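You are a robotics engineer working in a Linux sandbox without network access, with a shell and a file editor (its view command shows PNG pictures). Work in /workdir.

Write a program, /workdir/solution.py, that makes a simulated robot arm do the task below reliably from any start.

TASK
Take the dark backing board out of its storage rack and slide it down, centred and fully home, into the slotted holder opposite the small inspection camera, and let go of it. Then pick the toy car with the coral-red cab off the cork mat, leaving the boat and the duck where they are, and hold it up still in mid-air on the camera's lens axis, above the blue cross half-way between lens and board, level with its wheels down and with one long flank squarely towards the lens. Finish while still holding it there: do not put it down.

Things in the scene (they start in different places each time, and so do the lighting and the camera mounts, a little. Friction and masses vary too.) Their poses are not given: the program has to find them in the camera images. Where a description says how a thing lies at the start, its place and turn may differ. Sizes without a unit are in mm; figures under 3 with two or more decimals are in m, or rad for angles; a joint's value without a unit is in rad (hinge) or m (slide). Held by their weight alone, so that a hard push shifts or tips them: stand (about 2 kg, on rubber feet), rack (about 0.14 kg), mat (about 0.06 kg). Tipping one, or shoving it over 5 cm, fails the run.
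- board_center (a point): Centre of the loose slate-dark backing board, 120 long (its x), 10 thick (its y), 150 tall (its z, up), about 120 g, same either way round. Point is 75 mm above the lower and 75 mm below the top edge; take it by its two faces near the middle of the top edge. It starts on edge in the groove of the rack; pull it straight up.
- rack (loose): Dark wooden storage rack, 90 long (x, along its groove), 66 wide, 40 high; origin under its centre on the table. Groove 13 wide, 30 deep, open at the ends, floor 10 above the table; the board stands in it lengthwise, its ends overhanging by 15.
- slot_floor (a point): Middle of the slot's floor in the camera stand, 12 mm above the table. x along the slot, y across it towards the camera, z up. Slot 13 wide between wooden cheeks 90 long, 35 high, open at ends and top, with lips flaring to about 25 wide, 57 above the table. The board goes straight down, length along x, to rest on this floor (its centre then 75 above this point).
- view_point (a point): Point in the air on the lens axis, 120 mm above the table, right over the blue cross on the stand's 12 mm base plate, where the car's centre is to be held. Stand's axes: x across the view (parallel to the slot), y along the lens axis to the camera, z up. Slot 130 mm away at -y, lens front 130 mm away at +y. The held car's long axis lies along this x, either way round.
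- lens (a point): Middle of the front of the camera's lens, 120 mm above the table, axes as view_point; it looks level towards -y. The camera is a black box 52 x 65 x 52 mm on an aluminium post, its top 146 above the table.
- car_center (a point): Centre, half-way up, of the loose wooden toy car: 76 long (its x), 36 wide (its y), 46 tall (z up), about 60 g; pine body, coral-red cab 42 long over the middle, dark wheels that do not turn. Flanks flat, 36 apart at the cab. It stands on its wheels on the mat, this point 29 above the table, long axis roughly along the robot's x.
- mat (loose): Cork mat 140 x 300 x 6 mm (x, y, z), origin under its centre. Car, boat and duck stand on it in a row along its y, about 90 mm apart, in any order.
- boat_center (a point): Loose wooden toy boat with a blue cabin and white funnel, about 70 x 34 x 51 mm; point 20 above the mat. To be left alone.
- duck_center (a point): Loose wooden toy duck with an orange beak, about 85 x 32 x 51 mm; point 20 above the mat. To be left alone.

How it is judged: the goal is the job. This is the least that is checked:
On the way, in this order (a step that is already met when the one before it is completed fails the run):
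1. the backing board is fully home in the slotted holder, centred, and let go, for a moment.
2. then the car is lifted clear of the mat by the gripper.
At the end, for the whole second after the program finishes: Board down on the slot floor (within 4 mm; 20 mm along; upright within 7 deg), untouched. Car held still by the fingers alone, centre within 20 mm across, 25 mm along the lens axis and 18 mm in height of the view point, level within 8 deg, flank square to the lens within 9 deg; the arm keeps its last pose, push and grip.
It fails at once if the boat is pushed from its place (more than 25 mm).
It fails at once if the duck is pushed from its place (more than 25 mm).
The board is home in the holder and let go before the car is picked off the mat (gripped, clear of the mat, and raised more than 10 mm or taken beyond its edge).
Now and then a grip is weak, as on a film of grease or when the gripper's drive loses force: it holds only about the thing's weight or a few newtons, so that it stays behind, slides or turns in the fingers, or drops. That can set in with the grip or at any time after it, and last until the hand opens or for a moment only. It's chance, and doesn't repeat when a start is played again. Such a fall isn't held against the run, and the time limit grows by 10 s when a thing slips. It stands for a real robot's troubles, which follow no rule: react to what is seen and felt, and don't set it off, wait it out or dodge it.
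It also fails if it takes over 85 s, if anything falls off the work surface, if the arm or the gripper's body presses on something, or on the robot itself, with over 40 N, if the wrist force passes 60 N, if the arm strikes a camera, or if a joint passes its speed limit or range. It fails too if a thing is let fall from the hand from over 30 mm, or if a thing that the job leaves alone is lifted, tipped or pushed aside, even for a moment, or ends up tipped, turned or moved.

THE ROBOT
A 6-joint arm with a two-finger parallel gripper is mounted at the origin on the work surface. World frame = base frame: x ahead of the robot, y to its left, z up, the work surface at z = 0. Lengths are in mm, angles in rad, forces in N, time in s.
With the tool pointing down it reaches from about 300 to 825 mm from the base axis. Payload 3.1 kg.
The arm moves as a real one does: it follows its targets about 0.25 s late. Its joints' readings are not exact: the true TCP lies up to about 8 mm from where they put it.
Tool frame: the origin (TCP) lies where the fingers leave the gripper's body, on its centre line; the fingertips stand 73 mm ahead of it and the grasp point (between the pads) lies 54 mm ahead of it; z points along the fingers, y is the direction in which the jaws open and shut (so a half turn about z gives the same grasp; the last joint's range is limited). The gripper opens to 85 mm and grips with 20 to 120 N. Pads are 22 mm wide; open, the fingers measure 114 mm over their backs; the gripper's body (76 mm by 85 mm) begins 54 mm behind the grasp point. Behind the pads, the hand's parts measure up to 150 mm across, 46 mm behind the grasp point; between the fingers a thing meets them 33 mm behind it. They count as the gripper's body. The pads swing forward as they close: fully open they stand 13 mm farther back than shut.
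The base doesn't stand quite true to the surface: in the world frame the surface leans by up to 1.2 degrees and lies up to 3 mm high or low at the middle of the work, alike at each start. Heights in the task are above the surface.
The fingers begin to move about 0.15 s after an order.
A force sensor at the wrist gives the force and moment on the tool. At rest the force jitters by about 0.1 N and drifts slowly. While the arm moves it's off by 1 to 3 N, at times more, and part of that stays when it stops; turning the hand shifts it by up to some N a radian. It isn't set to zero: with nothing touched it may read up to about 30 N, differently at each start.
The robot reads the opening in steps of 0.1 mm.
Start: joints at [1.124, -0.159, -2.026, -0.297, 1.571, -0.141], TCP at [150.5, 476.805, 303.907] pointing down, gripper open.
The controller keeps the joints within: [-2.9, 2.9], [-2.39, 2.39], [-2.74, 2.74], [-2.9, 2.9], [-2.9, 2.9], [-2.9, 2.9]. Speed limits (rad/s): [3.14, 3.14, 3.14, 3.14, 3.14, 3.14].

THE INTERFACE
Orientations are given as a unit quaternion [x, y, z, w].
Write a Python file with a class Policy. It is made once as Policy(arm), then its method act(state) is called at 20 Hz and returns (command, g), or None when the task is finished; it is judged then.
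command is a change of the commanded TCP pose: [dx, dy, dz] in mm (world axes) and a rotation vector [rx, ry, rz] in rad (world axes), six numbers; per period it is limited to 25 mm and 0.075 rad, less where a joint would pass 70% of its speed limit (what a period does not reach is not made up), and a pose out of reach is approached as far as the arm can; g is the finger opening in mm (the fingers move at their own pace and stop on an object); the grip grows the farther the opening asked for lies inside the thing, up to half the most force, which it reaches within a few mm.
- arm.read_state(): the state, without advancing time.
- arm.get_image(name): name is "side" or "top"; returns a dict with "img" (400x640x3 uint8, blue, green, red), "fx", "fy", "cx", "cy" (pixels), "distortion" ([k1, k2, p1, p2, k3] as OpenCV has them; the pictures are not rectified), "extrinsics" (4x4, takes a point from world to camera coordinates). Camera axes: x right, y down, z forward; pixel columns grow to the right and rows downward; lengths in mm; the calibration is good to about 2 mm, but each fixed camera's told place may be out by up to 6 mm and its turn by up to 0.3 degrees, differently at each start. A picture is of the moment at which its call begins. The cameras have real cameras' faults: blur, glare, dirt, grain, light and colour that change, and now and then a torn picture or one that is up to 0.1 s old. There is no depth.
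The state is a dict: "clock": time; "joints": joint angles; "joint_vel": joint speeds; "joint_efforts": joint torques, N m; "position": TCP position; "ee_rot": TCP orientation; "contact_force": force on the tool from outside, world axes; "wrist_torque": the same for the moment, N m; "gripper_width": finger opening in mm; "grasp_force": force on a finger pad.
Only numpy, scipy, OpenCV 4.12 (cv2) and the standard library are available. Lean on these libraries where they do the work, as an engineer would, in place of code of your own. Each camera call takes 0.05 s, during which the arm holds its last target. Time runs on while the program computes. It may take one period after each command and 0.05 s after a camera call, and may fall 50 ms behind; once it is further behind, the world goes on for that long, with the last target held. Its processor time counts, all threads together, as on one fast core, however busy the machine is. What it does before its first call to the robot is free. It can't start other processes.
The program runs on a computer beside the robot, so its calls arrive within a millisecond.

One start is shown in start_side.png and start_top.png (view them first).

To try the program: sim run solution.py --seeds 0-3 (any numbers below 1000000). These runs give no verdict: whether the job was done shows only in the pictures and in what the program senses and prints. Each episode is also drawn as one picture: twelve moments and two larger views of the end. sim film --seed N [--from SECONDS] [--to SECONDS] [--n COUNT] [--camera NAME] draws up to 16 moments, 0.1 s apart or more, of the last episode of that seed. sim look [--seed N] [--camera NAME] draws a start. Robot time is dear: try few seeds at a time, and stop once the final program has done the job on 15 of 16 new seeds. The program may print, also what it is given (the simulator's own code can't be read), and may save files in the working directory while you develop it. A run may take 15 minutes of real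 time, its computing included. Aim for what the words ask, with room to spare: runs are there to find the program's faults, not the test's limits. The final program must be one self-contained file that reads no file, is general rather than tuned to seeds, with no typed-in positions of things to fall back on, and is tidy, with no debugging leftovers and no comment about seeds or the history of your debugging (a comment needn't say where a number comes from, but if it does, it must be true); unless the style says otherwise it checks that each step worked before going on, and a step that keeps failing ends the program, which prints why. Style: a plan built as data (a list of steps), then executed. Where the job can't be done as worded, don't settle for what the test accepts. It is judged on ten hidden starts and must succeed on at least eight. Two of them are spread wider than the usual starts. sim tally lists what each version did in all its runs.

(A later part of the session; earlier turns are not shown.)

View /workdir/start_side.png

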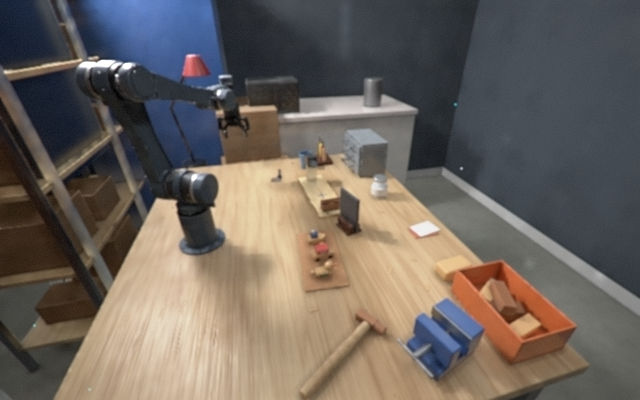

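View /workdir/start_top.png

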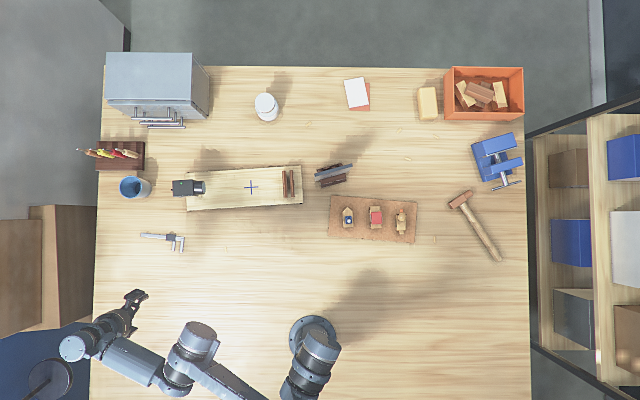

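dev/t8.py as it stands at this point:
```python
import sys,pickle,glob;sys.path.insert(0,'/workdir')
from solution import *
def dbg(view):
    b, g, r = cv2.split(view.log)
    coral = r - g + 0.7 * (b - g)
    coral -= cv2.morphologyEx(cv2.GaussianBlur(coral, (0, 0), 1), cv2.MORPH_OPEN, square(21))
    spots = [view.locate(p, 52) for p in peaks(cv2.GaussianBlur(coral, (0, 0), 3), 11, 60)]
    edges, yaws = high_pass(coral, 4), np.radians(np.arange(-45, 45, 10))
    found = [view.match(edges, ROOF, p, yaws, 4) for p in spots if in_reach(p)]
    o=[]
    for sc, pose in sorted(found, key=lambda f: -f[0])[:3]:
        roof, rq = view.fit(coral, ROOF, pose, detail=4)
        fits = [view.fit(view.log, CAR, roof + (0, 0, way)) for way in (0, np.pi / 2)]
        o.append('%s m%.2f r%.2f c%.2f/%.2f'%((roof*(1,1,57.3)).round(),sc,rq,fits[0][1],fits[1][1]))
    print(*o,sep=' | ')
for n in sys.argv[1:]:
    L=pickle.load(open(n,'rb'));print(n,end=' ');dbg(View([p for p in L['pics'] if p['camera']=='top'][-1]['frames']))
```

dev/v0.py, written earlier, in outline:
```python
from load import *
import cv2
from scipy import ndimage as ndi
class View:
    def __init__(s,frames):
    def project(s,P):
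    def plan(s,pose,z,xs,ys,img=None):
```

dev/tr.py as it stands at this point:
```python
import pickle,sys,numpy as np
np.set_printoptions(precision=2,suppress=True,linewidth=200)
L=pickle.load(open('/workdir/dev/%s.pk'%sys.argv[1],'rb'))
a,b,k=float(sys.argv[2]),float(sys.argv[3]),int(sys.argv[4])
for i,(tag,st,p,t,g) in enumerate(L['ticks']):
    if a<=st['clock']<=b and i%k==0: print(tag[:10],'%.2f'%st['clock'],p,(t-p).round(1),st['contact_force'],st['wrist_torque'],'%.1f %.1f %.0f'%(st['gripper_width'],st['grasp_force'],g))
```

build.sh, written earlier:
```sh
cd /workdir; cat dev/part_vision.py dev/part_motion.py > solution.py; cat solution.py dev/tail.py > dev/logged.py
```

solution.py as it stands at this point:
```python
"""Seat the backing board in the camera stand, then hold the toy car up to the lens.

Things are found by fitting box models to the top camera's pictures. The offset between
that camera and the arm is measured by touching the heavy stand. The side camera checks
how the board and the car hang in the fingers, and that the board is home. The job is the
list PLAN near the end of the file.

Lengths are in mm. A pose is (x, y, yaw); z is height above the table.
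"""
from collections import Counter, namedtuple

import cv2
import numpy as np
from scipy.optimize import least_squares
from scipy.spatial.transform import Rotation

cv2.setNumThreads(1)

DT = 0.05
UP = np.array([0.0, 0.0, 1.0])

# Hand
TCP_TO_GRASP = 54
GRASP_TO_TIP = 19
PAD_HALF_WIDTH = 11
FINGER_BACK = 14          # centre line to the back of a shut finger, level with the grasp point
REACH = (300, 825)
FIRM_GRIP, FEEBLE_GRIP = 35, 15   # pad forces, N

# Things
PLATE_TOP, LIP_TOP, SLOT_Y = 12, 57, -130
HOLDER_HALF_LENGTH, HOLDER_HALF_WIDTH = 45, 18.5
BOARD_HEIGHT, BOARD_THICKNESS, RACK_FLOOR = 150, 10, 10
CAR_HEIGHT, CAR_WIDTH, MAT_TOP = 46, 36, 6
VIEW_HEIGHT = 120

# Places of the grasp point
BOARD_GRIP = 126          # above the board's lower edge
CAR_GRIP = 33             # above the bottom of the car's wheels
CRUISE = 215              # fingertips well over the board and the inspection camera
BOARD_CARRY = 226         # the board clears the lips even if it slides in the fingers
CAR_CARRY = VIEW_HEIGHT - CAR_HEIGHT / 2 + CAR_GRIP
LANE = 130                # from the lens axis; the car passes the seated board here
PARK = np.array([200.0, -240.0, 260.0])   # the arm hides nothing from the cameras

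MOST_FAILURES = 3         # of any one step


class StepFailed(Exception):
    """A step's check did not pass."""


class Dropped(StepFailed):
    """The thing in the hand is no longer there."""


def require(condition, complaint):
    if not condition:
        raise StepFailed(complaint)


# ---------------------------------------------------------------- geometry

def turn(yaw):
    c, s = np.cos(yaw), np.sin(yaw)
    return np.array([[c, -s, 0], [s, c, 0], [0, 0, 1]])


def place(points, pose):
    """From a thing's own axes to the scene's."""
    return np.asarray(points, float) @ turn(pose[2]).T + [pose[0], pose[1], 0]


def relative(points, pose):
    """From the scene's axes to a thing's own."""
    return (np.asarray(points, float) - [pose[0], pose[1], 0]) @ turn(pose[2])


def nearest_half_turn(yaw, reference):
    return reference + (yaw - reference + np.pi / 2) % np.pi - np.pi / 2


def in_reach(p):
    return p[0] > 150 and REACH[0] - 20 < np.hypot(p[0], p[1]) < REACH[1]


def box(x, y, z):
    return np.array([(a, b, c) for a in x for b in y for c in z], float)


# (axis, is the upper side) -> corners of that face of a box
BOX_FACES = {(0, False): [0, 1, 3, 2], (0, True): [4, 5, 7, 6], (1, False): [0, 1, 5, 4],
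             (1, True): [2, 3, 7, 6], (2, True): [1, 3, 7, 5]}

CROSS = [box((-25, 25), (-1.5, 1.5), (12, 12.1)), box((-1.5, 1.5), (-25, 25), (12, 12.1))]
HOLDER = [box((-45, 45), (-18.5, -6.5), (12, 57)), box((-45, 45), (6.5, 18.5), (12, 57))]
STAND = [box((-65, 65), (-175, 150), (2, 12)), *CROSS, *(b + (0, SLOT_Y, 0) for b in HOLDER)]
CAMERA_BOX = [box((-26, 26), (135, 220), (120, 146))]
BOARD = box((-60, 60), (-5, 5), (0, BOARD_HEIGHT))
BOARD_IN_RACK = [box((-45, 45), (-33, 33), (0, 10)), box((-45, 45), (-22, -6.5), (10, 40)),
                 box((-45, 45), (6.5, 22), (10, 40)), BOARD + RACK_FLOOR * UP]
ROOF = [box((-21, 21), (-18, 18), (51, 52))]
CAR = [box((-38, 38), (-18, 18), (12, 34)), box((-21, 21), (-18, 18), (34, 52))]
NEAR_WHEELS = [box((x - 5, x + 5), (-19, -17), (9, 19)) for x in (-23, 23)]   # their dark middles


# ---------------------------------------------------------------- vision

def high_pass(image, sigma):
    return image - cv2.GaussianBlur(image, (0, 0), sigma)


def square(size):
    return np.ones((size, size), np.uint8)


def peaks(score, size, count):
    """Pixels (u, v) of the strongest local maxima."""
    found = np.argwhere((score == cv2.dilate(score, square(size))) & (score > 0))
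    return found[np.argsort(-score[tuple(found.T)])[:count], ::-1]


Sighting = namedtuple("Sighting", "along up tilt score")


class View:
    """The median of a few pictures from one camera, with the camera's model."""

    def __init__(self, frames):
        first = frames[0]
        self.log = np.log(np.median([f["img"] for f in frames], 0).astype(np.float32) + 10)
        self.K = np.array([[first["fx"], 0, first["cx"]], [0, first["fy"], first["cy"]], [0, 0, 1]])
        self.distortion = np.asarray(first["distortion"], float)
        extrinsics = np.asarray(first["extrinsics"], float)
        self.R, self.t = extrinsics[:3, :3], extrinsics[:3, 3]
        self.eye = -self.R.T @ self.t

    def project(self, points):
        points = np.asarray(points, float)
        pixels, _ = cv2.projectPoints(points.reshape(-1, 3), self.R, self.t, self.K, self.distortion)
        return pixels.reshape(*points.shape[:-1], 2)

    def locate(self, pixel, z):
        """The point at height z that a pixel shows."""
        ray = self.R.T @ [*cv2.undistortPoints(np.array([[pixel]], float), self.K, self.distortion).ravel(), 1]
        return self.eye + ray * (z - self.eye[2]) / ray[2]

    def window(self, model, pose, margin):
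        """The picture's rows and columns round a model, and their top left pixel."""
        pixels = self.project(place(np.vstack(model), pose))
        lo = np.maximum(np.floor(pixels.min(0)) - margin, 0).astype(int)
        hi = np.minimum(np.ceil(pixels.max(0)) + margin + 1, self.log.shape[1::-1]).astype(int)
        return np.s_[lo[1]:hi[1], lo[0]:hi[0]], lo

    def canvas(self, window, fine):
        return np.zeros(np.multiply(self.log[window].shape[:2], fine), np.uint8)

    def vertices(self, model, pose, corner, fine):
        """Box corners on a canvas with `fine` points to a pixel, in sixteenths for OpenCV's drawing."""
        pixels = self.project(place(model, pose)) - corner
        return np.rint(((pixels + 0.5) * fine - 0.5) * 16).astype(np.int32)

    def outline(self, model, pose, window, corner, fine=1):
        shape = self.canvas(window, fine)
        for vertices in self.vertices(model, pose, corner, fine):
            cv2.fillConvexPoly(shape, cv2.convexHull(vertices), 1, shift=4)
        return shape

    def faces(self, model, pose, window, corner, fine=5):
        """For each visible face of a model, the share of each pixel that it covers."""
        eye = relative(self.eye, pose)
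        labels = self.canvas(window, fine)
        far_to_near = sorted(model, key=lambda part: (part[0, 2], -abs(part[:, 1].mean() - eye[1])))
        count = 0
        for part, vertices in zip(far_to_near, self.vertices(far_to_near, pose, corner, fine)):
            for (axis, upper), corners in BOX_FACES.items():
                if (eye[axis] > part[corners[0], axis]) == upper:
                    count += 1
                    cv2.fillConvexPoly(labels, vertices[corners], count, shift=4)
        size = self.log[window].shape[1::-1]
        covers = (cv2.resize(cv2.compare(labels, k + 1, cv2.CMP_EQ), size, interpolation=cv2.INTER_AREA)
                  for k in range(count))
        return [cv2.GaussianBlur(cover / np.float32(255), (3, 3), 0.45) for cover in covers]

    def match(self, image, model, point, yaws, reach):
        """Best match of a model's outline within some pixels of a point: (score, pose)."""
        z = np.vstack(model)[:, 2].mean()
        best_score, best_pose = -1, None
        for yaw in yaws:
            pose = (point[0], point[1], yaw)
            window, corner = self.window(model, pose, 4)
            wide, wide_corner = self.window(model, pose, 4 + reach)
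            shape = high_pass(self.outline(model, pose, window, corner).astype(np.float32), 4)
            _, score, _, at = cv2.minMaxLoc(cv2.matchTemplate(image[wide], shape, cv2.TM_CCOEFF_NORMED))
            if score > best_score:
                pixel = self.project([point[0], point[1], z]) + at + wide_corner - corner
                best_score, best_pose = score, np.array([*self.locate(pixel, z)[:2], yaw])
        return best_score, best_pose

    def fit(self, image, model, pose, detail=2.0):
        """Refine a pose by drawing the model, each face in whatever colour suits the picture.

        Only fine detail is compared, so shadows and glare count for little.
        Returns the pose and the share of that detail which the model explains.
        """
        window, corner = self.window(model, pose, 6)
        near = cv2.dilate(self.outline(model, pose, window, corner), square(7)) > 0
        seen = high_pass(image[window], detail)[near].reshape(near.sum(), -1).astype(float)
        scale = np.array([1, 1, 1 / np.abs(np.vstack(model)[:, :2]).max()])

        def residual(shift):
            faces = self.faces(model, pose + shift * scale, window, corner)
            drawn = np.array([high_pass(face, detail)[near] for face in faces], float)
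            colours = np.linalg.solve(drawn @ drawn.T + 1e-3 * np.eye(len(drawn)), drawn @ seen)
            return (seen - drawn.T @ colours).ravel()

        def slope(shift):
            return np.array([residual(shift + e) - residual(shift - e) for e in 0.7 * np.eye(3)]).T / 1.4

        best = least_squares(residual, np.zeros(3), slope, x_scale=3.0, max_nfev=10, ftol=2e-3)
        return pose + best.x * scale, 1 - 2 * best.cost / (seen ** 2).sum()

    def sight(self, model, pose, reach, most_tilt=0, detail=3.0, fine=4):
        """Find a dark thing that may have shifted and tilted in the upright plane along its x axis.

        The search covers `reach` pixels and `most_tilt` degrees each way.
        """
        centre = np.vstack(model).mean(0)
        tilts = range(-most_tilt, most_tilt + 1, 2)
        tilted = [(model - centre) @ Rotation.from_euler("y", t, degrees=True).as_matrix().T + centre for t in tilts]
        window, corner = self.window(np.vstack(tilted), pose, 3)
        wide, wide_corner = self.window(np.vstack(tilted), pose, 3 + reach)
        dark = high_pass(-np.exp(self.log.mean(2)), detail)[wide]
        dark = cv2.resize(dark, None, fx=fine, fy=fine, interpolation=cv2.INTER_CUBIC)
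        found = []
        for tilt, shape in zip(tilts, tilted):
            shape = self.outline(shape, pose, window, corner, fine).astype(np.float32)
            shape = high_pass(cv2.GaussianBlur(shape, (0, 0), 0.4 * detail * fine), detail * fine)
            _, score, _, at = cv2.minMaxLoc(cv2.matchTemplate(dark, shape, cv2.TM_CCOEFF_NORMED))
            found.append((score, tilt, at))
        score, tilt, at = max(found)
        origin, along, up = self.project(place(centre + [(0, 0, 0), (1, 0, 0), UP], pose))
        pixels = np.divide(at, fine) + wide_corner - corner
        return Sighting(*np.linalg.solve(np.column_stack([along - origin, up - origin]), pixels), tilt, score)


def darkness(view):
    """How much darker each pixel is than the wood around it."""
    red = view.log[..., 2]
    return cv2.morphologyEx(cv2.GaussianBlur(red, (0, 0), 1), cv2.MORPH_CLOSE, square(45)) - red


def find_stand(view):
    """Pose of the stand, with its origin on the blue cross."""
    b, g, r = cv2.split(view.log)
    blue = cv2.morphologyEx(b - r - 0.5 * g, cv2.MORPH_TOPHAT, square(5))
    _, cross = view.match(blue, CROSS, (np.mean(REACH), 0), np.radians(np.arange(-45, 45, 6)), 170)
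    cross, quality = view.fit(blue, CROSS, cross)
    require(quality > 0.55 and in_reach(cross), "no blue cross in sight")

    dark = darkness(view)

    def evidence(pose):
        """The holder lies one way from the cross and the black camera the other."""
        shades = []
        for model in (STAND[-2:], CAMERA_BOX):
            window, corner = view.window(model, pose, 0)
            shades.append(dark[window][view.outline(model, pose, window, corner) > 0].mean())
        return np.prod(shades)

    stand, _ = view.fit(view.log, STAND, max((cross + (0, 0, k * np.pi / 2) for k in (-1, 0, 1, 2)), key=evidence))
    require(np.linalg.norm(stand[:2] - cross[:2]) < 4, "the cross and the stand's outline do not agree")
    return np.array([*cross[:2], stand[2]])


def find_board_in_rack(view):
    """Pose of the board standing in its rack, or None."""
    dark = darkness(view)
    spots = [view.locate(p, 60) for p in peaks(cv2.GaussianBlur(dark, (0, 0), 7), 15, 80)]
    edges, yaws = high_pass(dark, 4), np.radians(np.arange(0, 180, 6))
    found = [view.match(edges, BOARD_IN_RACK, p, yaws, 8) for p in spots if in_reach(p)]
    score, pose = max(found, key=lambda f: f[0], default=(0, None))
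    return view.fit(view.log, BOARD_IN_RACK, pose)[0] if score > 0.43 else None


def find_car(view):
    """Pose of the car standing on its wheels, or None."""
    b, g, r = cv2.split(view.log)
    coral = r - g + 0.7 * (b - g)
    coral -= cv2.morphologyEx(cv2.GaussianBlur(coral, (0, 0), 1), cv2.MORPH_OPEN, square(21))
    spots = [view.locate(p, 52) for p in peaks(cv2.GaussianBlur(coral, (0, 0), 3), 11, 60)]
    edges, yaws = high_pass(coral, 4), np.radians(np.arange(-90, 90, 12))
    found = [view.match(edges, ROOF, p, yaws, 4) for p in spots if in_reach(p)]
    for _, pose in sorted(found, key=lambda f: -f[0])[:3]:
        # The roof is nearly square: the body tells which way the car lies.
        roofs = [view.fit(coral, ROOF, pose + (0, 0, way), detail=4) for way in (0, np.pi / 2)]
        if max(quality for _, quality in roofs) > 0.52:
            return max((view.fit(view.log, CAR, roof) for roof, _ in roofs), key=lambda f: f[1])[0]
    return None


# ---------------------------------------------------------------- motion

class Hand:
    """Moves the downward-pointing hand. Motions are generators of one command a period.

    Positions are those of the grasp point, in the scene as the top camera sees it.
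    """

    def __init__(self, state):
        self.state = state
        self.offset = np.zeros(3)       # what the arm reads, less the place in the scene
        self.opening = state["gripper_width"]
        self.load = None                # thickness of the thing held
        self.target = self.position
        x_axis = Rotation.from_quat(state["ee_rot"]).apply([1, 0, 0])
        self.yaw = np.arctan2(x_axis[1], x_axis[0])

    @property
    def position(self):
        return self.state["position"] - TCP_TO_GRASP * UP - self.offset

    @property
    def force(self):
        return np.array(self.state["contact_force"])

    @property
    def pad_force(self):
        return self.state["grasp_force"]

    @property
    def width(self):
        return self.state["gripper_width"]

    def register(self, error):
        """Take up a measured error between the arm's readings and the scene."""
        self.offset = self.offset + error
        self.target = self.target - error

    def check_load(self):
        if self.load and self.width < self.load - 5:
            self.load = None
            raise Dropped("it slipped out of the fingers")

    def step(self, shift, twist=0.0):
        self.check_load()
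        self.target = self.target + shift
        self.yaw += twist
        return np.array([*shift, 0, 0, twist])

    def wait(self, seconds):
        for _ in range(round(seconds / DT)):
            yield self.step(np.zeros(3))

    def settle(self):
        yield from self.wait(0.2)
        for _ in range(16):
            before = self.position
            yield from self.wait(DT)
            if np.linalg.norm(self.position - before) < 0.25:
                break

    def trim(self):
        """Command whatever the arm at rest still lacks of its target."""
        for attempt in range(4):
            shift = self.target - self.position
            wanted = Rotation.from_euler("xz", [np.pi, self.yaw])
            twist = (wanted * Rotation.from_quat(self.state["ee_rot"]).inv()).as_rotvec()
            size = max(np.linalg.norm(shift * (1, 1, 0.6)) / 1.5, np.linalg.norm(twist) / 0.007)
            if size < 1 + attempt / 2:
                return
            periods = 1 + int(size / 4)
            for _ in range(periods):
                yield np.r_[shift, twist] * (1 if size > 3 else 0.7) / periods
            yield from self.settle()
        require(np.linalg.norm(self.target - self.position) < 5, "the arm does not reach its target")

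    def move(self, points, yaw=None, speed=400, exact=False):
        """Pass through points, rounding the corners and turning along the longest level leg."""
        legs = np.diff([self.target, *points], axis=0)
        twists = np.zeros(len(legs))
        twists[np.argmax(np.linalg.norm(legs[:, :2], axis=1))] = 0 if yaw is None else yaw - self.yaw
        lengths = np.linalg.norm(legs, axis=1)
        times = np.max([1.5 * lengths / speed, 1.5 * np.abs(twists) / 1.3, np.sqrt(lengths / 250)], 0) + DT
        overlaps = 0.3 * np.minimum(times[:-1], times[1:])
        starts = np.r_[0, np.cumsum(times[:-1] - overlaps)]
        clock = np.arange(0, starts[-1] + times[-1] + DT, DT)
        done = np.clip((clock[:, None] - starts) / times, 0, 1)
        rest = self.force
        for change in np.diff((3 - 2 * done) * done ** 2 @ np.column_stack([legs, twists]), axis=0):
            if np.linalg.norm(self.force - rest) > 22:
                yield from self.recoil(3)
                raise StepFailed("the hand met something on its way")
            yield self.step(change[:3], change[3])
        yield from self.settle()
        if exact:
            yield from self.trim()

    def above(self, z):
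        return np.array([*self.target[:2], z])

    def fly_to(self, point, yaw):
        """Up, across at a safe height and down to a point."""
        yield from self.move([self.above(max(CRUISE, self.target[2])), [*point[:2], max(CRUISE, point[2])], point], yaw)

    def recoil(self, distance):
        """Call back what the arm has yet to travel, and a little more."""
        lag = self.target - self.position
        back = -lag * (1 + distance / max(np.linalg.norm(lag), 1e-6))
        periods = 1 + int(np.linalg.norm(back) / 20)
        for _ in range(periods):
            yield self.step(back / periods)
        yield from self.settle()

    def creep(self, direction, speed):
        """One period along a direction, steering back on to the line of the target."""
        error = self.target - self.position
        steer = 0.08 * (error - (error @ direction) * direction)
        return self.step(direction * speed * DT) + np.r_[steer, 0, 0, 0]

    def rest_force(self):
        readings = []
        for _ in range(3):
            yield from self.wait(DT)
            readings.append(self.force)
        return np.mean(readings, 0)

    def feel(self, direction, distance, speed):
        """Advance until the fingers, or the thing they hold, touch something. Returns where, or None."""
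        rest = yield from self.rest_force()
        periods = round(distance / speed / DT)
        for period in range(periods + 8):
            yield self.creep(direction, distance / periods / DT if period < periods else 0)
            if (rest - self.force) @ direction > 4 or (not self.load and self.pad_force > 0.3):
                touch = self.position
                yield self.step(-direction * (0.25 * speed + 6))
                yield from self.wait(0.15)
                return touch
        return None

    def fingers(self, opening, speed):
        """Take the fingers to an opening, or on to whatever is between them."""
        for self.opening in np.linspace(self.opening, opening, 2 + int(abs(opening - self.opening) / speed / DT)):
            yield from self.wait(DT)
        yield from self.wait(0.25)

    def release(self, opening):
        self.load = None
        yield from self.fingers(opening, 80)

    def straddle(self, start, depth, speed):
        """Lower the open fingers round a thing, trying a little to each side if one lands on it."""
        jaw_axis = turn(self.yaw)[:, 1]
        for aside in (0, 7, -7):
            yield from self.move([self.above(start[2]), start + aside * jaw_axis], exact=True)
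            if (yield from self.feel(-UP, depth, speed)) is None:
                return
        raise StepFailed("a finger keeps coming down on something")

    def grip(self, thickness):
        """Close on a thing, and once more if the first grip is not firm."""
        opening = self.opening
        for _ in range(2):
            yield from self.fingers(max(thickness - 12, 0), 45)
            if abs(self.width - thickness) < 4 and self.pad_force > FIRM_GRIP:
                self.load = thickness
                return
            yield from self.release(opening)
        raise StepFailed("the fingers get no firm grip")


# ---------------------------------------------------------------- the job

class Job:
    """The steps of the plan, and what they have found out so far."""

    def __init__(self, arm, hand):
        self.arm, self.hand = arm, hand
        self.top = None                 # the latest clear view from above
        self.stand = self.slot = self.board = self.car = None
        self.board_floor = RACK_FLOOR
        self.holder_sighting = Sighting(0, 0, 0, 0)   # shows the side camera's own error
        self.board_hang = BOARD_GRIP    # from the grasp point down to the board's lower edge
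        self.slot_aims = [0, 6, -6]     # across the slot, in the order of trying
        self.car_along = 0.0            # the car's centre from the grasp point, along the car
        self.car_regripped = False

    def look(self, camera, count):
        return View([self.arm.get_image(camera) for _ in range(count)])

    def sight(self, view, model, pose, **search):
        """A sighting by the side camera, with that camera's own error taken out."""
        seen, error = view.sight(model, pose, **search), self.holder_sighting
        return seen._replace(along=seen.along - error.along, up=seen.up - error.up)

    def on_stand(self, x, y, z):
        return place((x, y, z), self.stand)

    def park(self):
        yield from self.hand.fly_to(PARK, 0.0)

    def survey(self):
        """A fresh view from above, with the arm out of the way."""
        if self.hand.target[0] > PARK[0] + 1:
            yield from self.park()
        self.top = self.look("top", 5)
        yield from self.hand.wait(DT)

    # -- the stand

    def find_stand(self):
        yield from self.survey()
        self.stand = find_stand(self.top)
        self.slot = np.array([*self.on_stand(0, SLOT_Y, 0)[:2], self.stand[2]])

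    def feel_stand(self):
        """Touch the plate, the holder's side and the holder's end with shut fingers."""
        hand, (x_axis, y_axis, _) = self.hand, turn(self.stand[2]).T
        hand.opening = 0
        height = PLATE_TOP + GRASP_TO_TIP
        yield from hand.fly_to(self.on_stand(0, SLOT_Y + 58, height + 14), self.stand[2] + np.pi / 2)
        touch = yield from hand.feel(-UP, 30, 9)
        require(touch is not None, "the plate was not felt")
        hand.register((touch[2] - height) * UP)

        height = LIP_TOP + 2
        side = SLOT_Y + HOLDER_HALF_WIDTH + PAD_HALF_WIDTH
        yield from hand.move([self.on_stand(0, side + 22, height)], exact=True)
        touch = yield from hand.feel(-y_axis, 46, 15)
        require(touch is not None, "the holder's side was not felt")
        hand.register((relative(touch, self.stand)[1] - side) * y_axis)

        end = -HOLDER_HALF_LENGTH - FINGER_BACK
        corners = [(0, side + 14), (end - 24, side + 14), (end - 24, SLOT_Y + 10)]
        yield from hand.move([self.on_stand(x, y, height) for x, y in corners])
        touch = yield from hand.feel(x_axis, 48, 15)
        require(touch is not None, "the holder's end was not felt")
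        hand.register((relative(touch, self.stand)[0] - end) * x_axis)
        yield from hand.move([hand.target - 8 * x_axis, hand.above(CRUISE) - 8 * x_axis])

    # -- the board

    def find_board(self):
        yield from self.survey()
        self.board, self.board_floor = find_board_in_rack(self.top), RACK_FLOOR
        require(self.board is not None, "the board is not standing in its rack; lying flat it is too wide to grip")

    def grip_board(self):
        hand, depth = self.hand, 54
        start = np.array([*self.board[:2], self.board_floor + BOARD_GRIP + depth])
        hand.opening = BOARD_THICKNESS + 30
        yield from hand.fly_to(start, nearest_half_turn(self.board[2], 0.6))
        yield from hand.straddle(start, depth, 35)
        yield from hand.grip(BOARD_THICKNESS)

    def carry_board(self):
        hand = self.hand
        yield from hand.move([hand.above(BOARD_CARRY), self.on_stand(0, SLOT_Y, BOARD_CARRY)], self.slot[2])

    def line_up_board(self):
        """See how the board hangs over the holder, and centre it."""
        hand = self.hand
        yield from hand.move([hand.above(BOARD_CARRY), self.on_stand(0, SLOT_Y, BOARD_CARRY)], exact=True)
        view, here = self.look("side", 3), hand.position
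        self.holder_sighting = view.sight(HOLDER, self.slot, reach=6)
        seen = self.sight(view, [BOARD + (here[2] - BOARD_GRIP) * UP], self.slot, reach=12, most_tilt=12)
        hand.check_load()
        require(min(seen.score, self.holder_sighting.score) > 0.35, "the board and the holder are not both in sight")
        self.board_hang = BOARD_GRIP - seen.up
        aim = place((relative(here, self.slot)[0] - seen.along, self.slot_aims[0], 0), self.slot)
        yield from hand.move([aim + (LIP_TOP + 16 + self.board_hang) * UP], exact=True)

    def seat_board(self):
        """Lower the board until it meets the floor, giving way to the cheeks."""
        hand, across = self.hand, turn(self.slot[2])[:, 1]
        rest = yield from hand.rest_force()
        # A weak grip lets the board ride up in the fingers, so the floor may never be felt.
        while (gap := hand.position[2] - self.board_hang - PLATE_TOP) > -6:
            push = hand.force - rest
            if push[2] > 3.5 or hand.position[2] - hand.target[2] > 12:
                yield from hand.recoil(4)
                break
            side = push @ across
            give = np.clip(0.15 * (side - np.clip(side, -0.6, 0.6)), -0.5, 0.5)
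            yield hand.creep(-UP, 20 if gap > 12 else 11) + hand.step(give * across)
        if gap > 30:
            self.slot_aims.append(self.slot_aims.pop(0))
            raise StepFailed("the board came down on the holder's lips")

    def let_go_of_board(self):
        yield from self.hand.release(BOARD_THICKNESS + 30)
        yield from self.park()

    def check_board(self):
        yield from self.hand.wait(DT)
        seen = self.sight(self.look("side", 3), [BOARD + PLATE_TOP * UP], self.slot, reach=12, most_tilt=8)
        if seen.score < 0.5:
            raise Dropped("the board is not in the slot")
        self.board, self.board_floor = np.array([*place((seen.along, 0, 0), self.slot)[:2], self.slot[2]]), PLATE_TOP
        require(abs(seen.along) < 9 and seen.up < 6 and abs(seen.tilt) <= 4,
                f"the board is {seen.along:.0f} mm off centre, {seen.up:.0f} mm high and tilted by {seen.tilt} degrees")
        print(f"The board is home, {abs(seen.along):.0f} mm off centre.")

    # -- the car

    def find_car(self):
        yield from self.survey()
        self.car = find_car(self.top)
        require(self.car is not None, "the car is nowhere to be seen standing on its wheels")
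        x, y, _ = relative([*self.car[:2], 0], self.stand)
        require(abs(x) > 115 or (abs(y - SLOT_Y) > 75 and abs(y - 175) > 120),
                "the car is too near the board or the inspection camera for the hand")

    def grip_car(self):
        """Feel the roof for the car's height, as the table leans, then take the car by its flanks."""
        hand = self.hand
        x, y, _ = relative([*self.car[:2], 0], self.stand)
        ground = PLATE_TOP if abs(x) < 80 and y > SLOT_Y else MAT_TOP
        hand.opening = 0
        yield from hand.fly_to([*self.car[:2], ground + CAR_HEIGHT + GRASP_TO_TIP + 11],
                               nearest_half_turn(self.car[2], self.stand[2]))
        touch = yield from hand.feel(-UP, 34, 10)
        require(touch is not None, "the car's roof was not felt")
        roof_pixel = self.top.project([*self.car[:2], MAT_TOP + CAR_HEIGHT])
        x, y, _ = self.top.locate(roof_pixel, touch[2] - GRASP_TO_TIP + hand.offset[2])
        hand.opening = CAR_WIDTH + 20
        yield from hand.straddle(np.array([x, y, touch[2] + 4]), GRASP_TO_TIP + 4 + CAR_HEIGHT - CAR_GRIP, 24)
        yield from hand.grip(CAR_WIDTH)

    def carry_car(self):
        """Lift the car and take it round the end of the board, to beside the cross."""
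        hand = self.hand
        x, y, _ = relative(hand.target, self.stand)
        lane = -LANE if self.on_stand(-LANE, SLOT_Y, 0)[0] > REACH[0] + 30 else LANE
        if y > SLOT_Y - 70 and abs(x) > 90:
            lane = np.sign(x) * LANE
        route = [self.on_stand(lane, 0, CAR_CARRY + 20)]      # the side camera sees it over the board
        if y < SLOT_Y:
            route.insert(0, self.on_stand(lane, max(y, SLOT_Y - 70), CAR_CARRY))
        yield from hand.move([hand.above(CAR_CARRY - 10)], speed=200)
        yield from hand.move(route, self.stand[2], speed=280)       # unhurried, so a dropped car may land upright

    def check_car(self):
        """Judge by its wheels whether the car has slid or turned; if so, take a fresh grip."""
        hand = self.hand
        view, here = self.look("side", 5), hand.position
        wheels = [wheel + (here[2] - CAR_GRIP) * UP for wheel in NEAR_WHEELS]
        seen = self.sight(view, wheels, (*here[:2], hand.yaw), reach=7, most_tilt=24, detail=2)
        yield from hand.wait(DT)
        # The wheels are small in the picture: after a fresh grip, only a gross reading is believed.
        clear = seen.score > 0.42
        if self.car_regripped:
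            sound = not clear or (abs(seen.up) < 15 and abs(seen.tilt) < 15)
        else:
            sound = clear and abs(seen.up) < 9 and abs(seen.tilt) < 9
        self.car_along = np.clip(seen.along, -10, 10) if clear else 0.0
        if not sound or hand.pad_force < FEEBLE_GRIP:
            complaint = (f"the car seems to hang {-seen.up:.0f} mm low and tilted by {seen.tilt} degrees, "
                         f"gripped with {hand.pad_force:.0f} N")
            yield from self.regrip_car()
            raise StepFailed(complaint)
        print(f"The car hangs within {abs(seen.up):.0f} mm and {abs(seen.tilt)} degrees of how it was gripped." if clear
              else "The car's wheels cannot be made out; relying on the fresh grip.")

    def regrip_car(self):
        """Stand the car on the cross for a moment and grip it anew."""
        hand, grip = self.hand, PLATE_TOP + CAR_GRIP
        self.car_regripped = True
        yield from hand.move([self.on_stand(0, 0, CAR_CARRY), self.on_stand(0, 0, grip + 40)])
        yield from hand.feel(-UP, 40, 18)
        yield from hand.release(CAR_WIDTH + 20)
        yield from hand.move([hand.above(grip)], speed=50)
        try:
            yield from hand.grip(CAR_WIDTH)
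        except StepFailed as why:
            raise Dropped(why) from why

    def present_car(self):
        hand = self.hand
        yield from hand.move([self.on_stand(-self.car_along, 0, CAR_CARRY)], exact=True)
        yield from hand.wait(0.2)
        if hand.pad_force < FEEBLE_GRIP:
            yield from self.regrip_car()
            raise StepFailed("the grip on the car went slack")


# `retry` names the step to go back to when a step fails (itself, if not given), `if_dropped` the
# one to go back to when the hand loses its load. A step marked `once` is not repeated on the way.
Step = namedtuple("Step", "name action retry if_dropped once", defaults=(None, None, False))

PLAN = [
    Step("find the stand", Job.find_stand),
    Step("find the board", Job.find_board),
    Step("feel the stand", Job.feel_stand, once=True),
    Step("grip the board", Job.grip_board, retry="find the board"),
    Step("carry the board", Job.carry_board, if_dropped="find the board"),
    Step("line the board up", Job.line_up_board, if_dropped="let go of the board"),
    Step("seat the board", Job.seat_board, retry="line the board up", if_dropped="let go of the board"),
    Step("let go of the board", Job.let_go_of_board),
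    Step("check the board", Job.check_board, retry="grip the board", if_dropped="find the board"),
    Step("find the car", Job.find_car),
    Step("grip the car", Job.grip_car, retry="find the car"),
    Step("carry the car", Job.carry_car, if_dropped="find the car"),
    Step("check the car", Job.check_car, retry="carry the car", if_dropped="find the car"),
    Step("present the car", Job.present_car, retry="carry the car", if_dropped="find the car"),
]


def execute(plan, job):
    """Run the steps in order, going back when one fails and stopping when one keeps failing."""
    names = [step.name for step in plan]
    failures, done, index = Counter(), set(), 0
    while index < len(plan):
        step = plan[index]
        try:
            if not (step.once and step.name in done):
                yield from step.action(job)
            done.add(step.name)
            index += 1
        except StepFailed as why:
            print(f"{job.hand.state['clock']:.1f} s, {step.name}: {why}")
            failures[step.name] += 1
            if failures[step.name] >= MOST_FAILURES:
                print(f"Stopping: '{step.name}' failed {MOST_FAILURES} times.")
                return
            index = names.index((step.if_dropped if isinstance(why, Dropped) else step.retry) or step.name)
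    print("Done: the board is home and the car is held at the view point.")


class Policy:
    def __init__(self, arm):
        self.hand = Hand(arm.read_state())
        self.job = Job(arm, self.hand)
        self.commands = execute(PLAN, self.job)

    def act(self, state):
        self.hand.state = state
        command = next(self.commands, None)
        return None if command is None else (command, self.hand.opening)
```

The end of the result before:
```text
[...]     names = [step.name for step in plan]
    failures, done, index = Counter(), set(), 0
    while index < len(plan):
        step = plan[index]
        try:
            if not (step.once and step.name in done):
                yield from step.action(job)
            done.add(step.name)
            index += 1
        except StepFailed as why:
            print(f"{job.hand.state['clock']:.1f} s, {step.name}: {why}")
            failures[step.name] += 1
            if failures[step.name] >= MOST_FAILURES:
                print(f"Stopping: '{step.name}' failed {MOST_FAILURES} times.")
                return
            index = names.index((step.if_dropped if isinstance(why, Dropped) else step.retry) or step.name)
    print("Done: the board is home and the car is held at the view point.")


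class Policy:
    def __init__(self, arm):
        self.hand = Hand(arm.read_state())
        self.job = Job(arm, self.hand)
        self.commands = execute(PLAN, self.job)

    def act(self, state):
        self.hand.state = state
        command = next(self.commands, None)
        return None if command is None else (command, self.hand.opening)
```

```bash
cd /workdir/dev; python3 t8.py run_533_135.pk; python3 - <<'E'
import sys,pickle,glob;sys.path.insert(0,'/workdir')
from solution import *
from v0 import st
L=pickle.load(open('run_533_135.pk','rb'));v=View(L['pics'][-1]['frames'])
cv2.imwrite('/tmp/m0.png',cv2.resize(st(np.exp(v.log[130:260,180:400])),None,fx=5,fy=5,interpolation=cv2.INTER_CUBIC))
E
python3 tr.py run_520_74 28.5 31 2;  python3 tr.py run_471_293 40.5 42.4 2
```

View /tmp/m0.png

```text
run_533_135.pk [ 561. -218.   -4.] m0.46 r0.27 c0.07/0.10 | [ 462. -420.   -5.] m0.44 r0.25 c0.07/0.03 | [527. 193.  -7.] m0.44 r0.23 c0.08/0.10
seat_board 28.59 [523.29 -55.6  158.8 ] [-0.  -0.1 -5.6] [-2.6   0.6  -2.47] [ 0.16  0.02 -0.16] 9.3 58.4 0
seat_board 28.69 [523.29 -55.59 156.8 ] [-0.  -0.1 -5.6] [-2.16  0.61 -3.54] [ 0.16  0.   -0.16] 9.3 58.4 0
seat_board 28.79 [523.29 -55.58 154.8 ] [-0.  -0.1 -5.6] [-2.98  1.09 -3.26] [ 0.21  0.   -0.15] 9.3 58.4 0
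seat_board 28.89 [523.28 -55.58 152.81] [-0.  -0.1 -5.6] [-2.73  0.48 -2.85] [ 0.25  0.02 -0.14] 9.3 58.3 0
seat_board 28.99 [523.28 -55.59 150.81] [-0.  -0.1 -5.6] [-2.36  1.45 -2.99] [ 0.31  0.01 -0.13] 9.3 58.3 0
seat_board 29.09 [523.27 -55.59 148.81] [-0.   0.  -4.7] [-2.43  1.48 -3.54] [ 0.37  0.02 -0.12] 9.3 58.4 0
seat_board 29.19 [523.24 -55.59 146.89] [ 0.   0.1 -3.9] [-2.39  1.91 -3.31] [ 0.4   0.02 -0.11] 9.3 58.4 0
seat_board 29.29 [523.23 -55.59 145.33] [ 0.   0.3 -3.4] [-2.56  1.78 -2.79] [ 0.45  0.03 -0.11] 9.3 58.4 0
seat_board 29.39 [523.23 -55.59 144.02] [-0.   0.6 -3.2] [-2.7   2.   -2.98] [ 0.48  0.02 -0.11] 9.3 58.4 0
seat_board 29.49 [523.21 -55.58 142.81] [ 0.   0.6 -3.1] [-2.97  1.3  -2.71] [ 0.51  0.01 -0.1 ] 9.3 58.4 0
seat_board 29.59 [523.18 -55.59 141.66] [ 0.   0.8 -3.1] [-2.63  2.05 -2.17] [ 0.54  0.03 -0.09] 9.3 58.4 0
seat_board 29.69 [523.14 -55.6  140.54] [ 0.1  1.1 -3. ] [-2.89  2.1  -2.65] [ 0.54  0.01 -0.09] 9.3 58.4 0
seat_board 29.79 [523.32 -55.62 139.85] [-0.1  1.4 -3.4] [-3.29  2.47  0.07] [ 0.66  0.33 -0.1 ] 9.3 58.8 0
seat_board 29.89 [523.66 -55.66 139.57] [ 0.2 -1.6  3.8] [-5.04  2.87  5.77] [ 0.83  1.04 -0.11] 9.3 59.6 0
seat_board 29.99 [523.72 -55.66 139.53] [ 0.1 -1.6  3.8] [-5.    2.89  5.82] [ 0.86  1.17 -0.09] 9.3 59.6 0
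seat_board 30.09 [523.66 -55.68 139.52] [ 0.2 -1.6  3.8] [-3.07  2.74  7.23] [ 0.75  0.76 -0.1 ] 9.3 59.8 0
let_go_of_ 30.19 [523.43 -55.63 139.6 ] [ 0.4 -1.6  3.7] [-1.05  2.07  7.78] [ 0.57  0.08 -0.11] 9.3 60.0 4
let_go_of_ 30.29 [523.34 -55.62 139.69] [ 0.5 -1.6  3.7] [-0.37  1.7   5.39] [ 0.49 -0.21 -0.12] 9.3 59.6 11
let_go_of_ 30.39 [523.3  -55.63 139.74] [ 0.5 -1.6  3.6] [-0.06  1.61  4.63] [ 0.47 -0.36 -0.11] 9.3 59.5 18
let_go_of_ 30.49 [522.25 -55.91 138.06] [ 1.6 -1.3  5.3] [-2.51  0.23 -3.42] [ 0.12  0.04 -0.17] 10.8 0.0 25
let_go_of_ 30.59 [522.24 -55.79 138.55] [ 1.6 -1.4  4.8] [-1.83  0.52 -1.68] [ 0.11 -0.01 -0.15] 18.0 0.0 33
let_go_of_ 30.69 [522.26 -56.12 139.18] [ 1.6 -1.1  4.2] [-2.26  0.94 -2.52] [ 0.14  0.01 -0.16] 25.2 0.0 40
let_go_of_ 30.79 [522.95 -56.55 140.95] [ 0.9 -0.7  2.4] [-2.89  1.04 -1.9 ] [ 0.14 -0.01 -0.16] 32.5 0.0 40
let_go_of_ 30.89 [523.27 -56.8  141.94] [ 0.6 -0.4  1.4] [-2.51  0.75 -2.55] [ 0.13  0.02 -0.15] 39.7 0.0 40
let_go_of_ 30.99 [523.46 -56.94 142.51] [ 0.4 -0.3  2.3] [-2.61  0.73 -2.53] [ 0.15  0.01 -0.16] 40.0 0.0 40
grip_board 40.58 [479.37 162.91 137.82] [ 0.1 -0.2  0.2] [ 1.09 -0.16  5.6 ] [-0.15 -0.13  0.02] 13.4 0.0 4
grip_board 40.67 [479.38 162.94 137.87] [ 0.1 -0.3  0.1] [0.83 0.13 6.68] [-0.13 -0.13  0.04] 9.6 33.8 0
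grip_board 40.77 [479.41 162.94 137.92] [ 0.  -0.3  0.1] [0.87 0.04 6.43] [-0.11 -0.08  0.02] 9.3 58.3 0
grip_board 40.88 [479.42 162.93 137.92] [ 0.  -0.2  0.1] [0.8  0.2  6.67] [-0.09 -0.08  0.06] 9.3 58.3 0
carry_boar 40.98 [479.41 162.94 137.92] [ 0.  -0.3  1.6] [0.9  0.08 6.74] [-0.11 -0.1   0.04] 9.3 58.3 0
carry_boar 41.08 [479.41 162.94 137.92] [ 0.1 -0.3 12.2] [ 0.91 -0.    6.61] [-0.11 -0.11  0.04] 9.3 58.3 0
carry_boar 41.17 [479.34 162.91 137.92] [ 0.1 -0.2 29.6] [2.46 0.64 6.73] [-0.02 -0.42  0.03] 9.3 58.3 0
carry_boar 41.27 [476.72 162.24 139.36] [ 2.7  0.4 48.4] [1.49 1.04 2.5 ] [ 0.05 -0.07  0.07] 9.3 58.3 0
carry_boar 41.38 [477.14 162.19 150.9 ] [ 2.3  0.5 56. ] [1.4  1.28 3.2 ] [ 0.01 -0.12  0.05] 9.3 58.3 0
carry_boar 41.48 [477.91 162.22 166.88] [ 1.5  0.5 54.1] [ 0.   -0.56  3.29] [-0.1  -0.14  0.03] 9.3 58.3 0
carry_boar 41.58 [478.54 162.27 184.24] [ 4.5  1.1 41.8] [ 0.91 -0.73  2.88] [-0.14 -0.13  0.03] 9.3 58.3 0
carry_boar 41.67 [479.16 162.39 199.77] [11.   2.2 26.2] [ 1.1  -1.08  4.36] [-0.14 -0.12  0.02] 9.3 58.3 0
carry_boar 41.77 [481.23 162.75 210.17] [12.8  2.5 15.8] [0.97 0.03 4.52] [-0.16 -0.11  0.02] 9.3 58.3 0
carry_boar 41.88 [485.1  163.46 218.33] [8.9 1.8 7.7] [-0.36 -0.72  4.89] [-0.16 -0.09  0.  ] 9.3 58.3 0
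carry_boar 41.98 [489.31 164.17 223.82] [4.7 1.1 2.2] [0.62 1.04 5.16] [-0.13 -0.16  0.03] 9.3 58.3 0
carry_boar 42.08 [491.42 164.55 224.87] [2.6 0.7 1.1] [1.   0.51 3.93] [-0.14 -0.14  0.01] 9.3 58.3 0
carry_boar 42.17 [492.71 164.77 225.38] [1.3 0.5 0.6] [ 0.9  -0.39  4.33] [-0.13 -0.13  0.02] 9.3 58.3 0
carry_boar 42.27 [493.38 164.88 225.56] [0.7 0.4 0.4] [ 0.87 -0.16  4.43] [-0.14 -0.13  0.02] 9.3 58.3 0
line_up_bo 42.38 [493.74 164.95 225.66] [0.3 0.3 0.3] [ 0.88 -0.16  4.53] [-0.13 -0.14  0.02] 9.3 58.3 0
```

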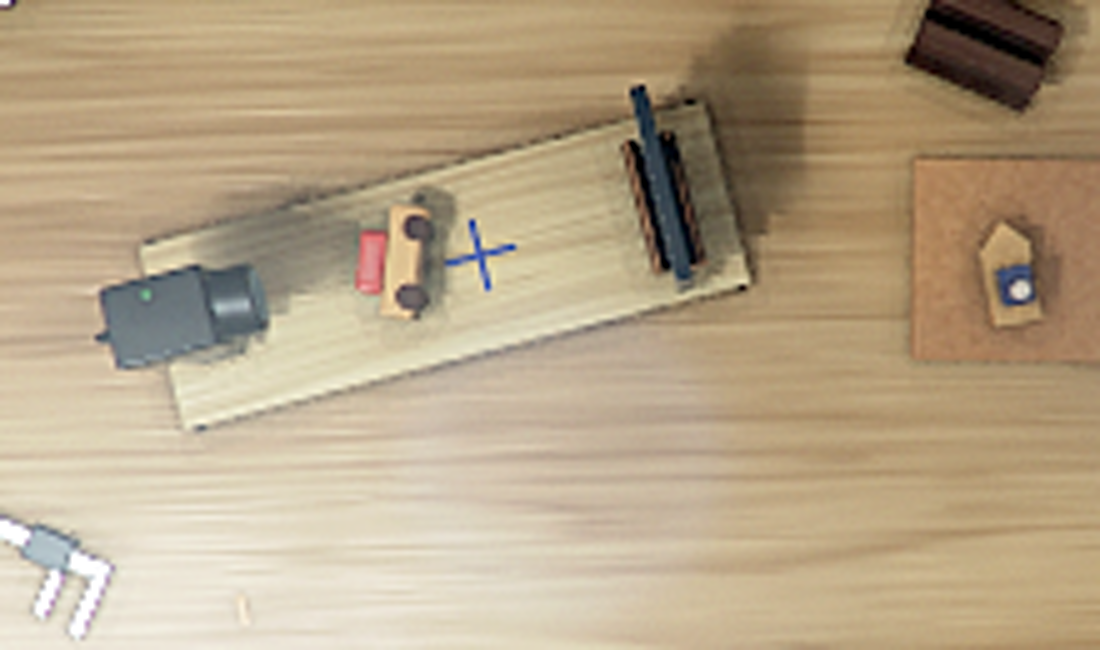

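```bash
cd /workdir/dev; python3 - <<'E'
s=open('part_vision.py').read()
for a,b in (('def find_stand(','def stand_pose('),('def find_board_in_rack(','def racked_board_pose('),('def find_car(','def car_pose(')): s=s.replace(a,b)
s=s.replace("PLATE_TOP, LIP_TOP, SLOT_Y = 12, 57, -130","PLATE_TOP, LIP_TOP, SLOT_Y, CAMERA_Y = 12, 57, -130, 175")
s=s.replace('Sighting = namedtuple','# Shifts in mm from where a thing was expected, its tilt in degrees, and how well it matched (up to 1)\nSighting = namedtuple')
open('part_vision.py','w').write(s)
s=open('part_motion.py').read()
s=s.replace('= find_stand(self.top)','= stand_pose(self.top)').replace('find_board_in_rack(self.top)','racked_board_pose(self.top)').replace('= find_car(self.top)','= car_pose(self.top)')
s=s.replace('abs(y - 175)','abs(y - CAMERA_Y)')
s=s.replace('''        for self.opening in np.linspace(self.opening, opening, 2 + int(abs(opening - self.opening) / speed / DT)):
''','''        for order in np.linspace(self.opening, opening, 2 + int(abs(opening - self.opening) / speed / DT)):
            self.opening = order
''')
s=s.replace('''        yield from hand.fly_to(start, nearest_half_turn(self.board[2], 0.6))
''','''        # Of the two equal grasps, the one that keeps the last joint well inside its range.
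        yield from hand.fly_to(start, nearest_half_turn(self.board[2], np.radians(35)))
''')
s=s.replace('''        if self.hand.target[0] > PARK[0] + 1:
''','''        if self.hand.target[0] > PARK[0] + 1:       # the hand is out over the work
''')
s=s.replace('''        hand.check_load()
        require(min''','''        yield from hand.wait(DT)
        require(min''')
s=s.replace('''    def check_board(self):
''','''    def check_board(self):
        """See that the board stands centred and upright on the slot's floor; note where, for a second try."""
''')
s=s.replace('''        hand = self.hand
        x, y, _ = relative(hand.target, self.stand)
''','''        hand = self.hand
        x, y, _ = relative(hand.target, self.stand)
        # Pass on the robot's side if there is room; a car already beside the stand keeps its side.
''')
s=s.replace('''        print(f"The car hangs within {abs(seen.up):.0f} mm and {abs(seen.tilt)} degrees of how it was gripped." if clear
              else "The car's wheels cannot be made out; relying on the fresh grip.")
''','''        if clear:
            print(f"The car hangs within {abs(seen.up):.0f} mm and {abs(seen.tilt)} degrees of how it was gripped.")
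        else:
            print("The car's wheels cannot be made out; relying on the fresh grip.")
''')
open('part_motion.py','w').write(s)
E
sh build.sh; cd ..; awk 'length>120' solution.py; sim run solution.py --seeds 200-207 | grep -v "printed"
```

```text
seed 200: ran (51.0 s, 1.85 s of it while the program computed)
  peaks (forces smoothed over 0.04 s; joint_speed as a share of its limit): {'wrist_N': 14.79, 'joint_speed': 0.43}
    The board is home, 1 mm off centre.
    The car hangs within 2 mm and 2 degrees of how it was gripped.
    Done: the board is home and the car is held at the view point.
seed 201: ran (53.38 s, 2.08 s of it while the program computed)
  peaks (forces smoothed over 0.04 s; joint_speed as a share of its limit): {'wrist_N': 14.34, 'joint_speed': 0.45}
    The board is home, 1 mm off centre.
    The car hangs within 3 mm and 0 degrees of how it was gripped.
    Done: the board is home and the car is held at the view point.
seed 202: ran (50.72 s, 1.82 s of it while the program computed)
  peaks (forces smoothed over 0.04 s; joint_speed as a share of its limit): {'wrist_N': 15.99, 'joint_speed': 0.45}
    The board is home, 1 mm off centre.
    The car hangs within 2 mm and 0 degrees of how it was gripped.
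    Done: the board is home and the car is held at the view point.
seed 203: ran (52.52 s, 2.07 s of it while the program computed)
  peaks (forces smoothed over 0.04 s; joint_speed as a share of its limit): {'wrist_N': 11.82, 'joint_speed': 0.48}
    The board is home, 0 mm off centre.
    The car hangs within 6 mm and 0 degrees of how it was gripped.
    Done: the board is home and the car is held at the view point.
seed 204: ran (52.64 s, 2.49 s of it while the program computed)
  peaks (forces smoothed over 0.04 s; joint_speed as a share of its limit): {'wrist_N': 13.46, 'joint_speed': 0.56}
    The board is home, 1 mm off centre.
    The car hangs within 1 mm and 2 degrees of how it was gripped.
    Done: the board is home and the car is held at the view point.
seed 205: ran (52.32 s, 3.02 s of it while the program computed)
  peaks (forces smoothed over 0.04 s; joint_speed as a share of its limit): {'wrist_N': 10.6, 'joint_speed': 0.43}
    The board is home, 1 mm off centre.
    The car hangs within 1 mm and 4 degrees of how it was gripped.
    Done: the board is home and the car is held at the view point.
seed 206: ran (51.73 s, 2.83 s of it while the program computed)
  peaks (forces smoothed over 0.04 s; joint_speed as a share of its limit): {'wrist_N': 16.26, 'joint_speed': 0.47}
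    The board is home, 0 mm off centre.
    The car hangs within 1 mm and 0 degrees of how it was gripped.
    Done: the board is home and the car is held at the view point.
seed 207: ran (51.2 s, 2.25 s of it while the program computed)
  peaks (forces smoothed over 0.04 s; joint_speed as a share of its limit): {'wrist_N': 10.83, 'joint_speed': 0.43}
    The board is home, 1 mm off centre.
    The car hangs within 3 mm and 2 degrees of how it was gripped.
    Done: the board is home and the car is held at the view point.
seed 200 drawn, picture: /workdir/pics/film_98_200.png
seed 201 drawn, picture: /workdir/pics/film_98_201.png
seed 202 drawn, picture: /workdir/pics/film_98_202.png
seed 203 drawn, picture: /workdir/pics/film_98_203.png
seed 204 drawn, picture: /workdir/pics/film_98_204.png
seed 205 drawn, picture: /workdir/pics/film_98_205.png
seed 206 drawn, picture: /workdir/pics/film_98_206.png
seed 207 drawn, picture: /workdir/pics/film_98_207.png
8 run
```

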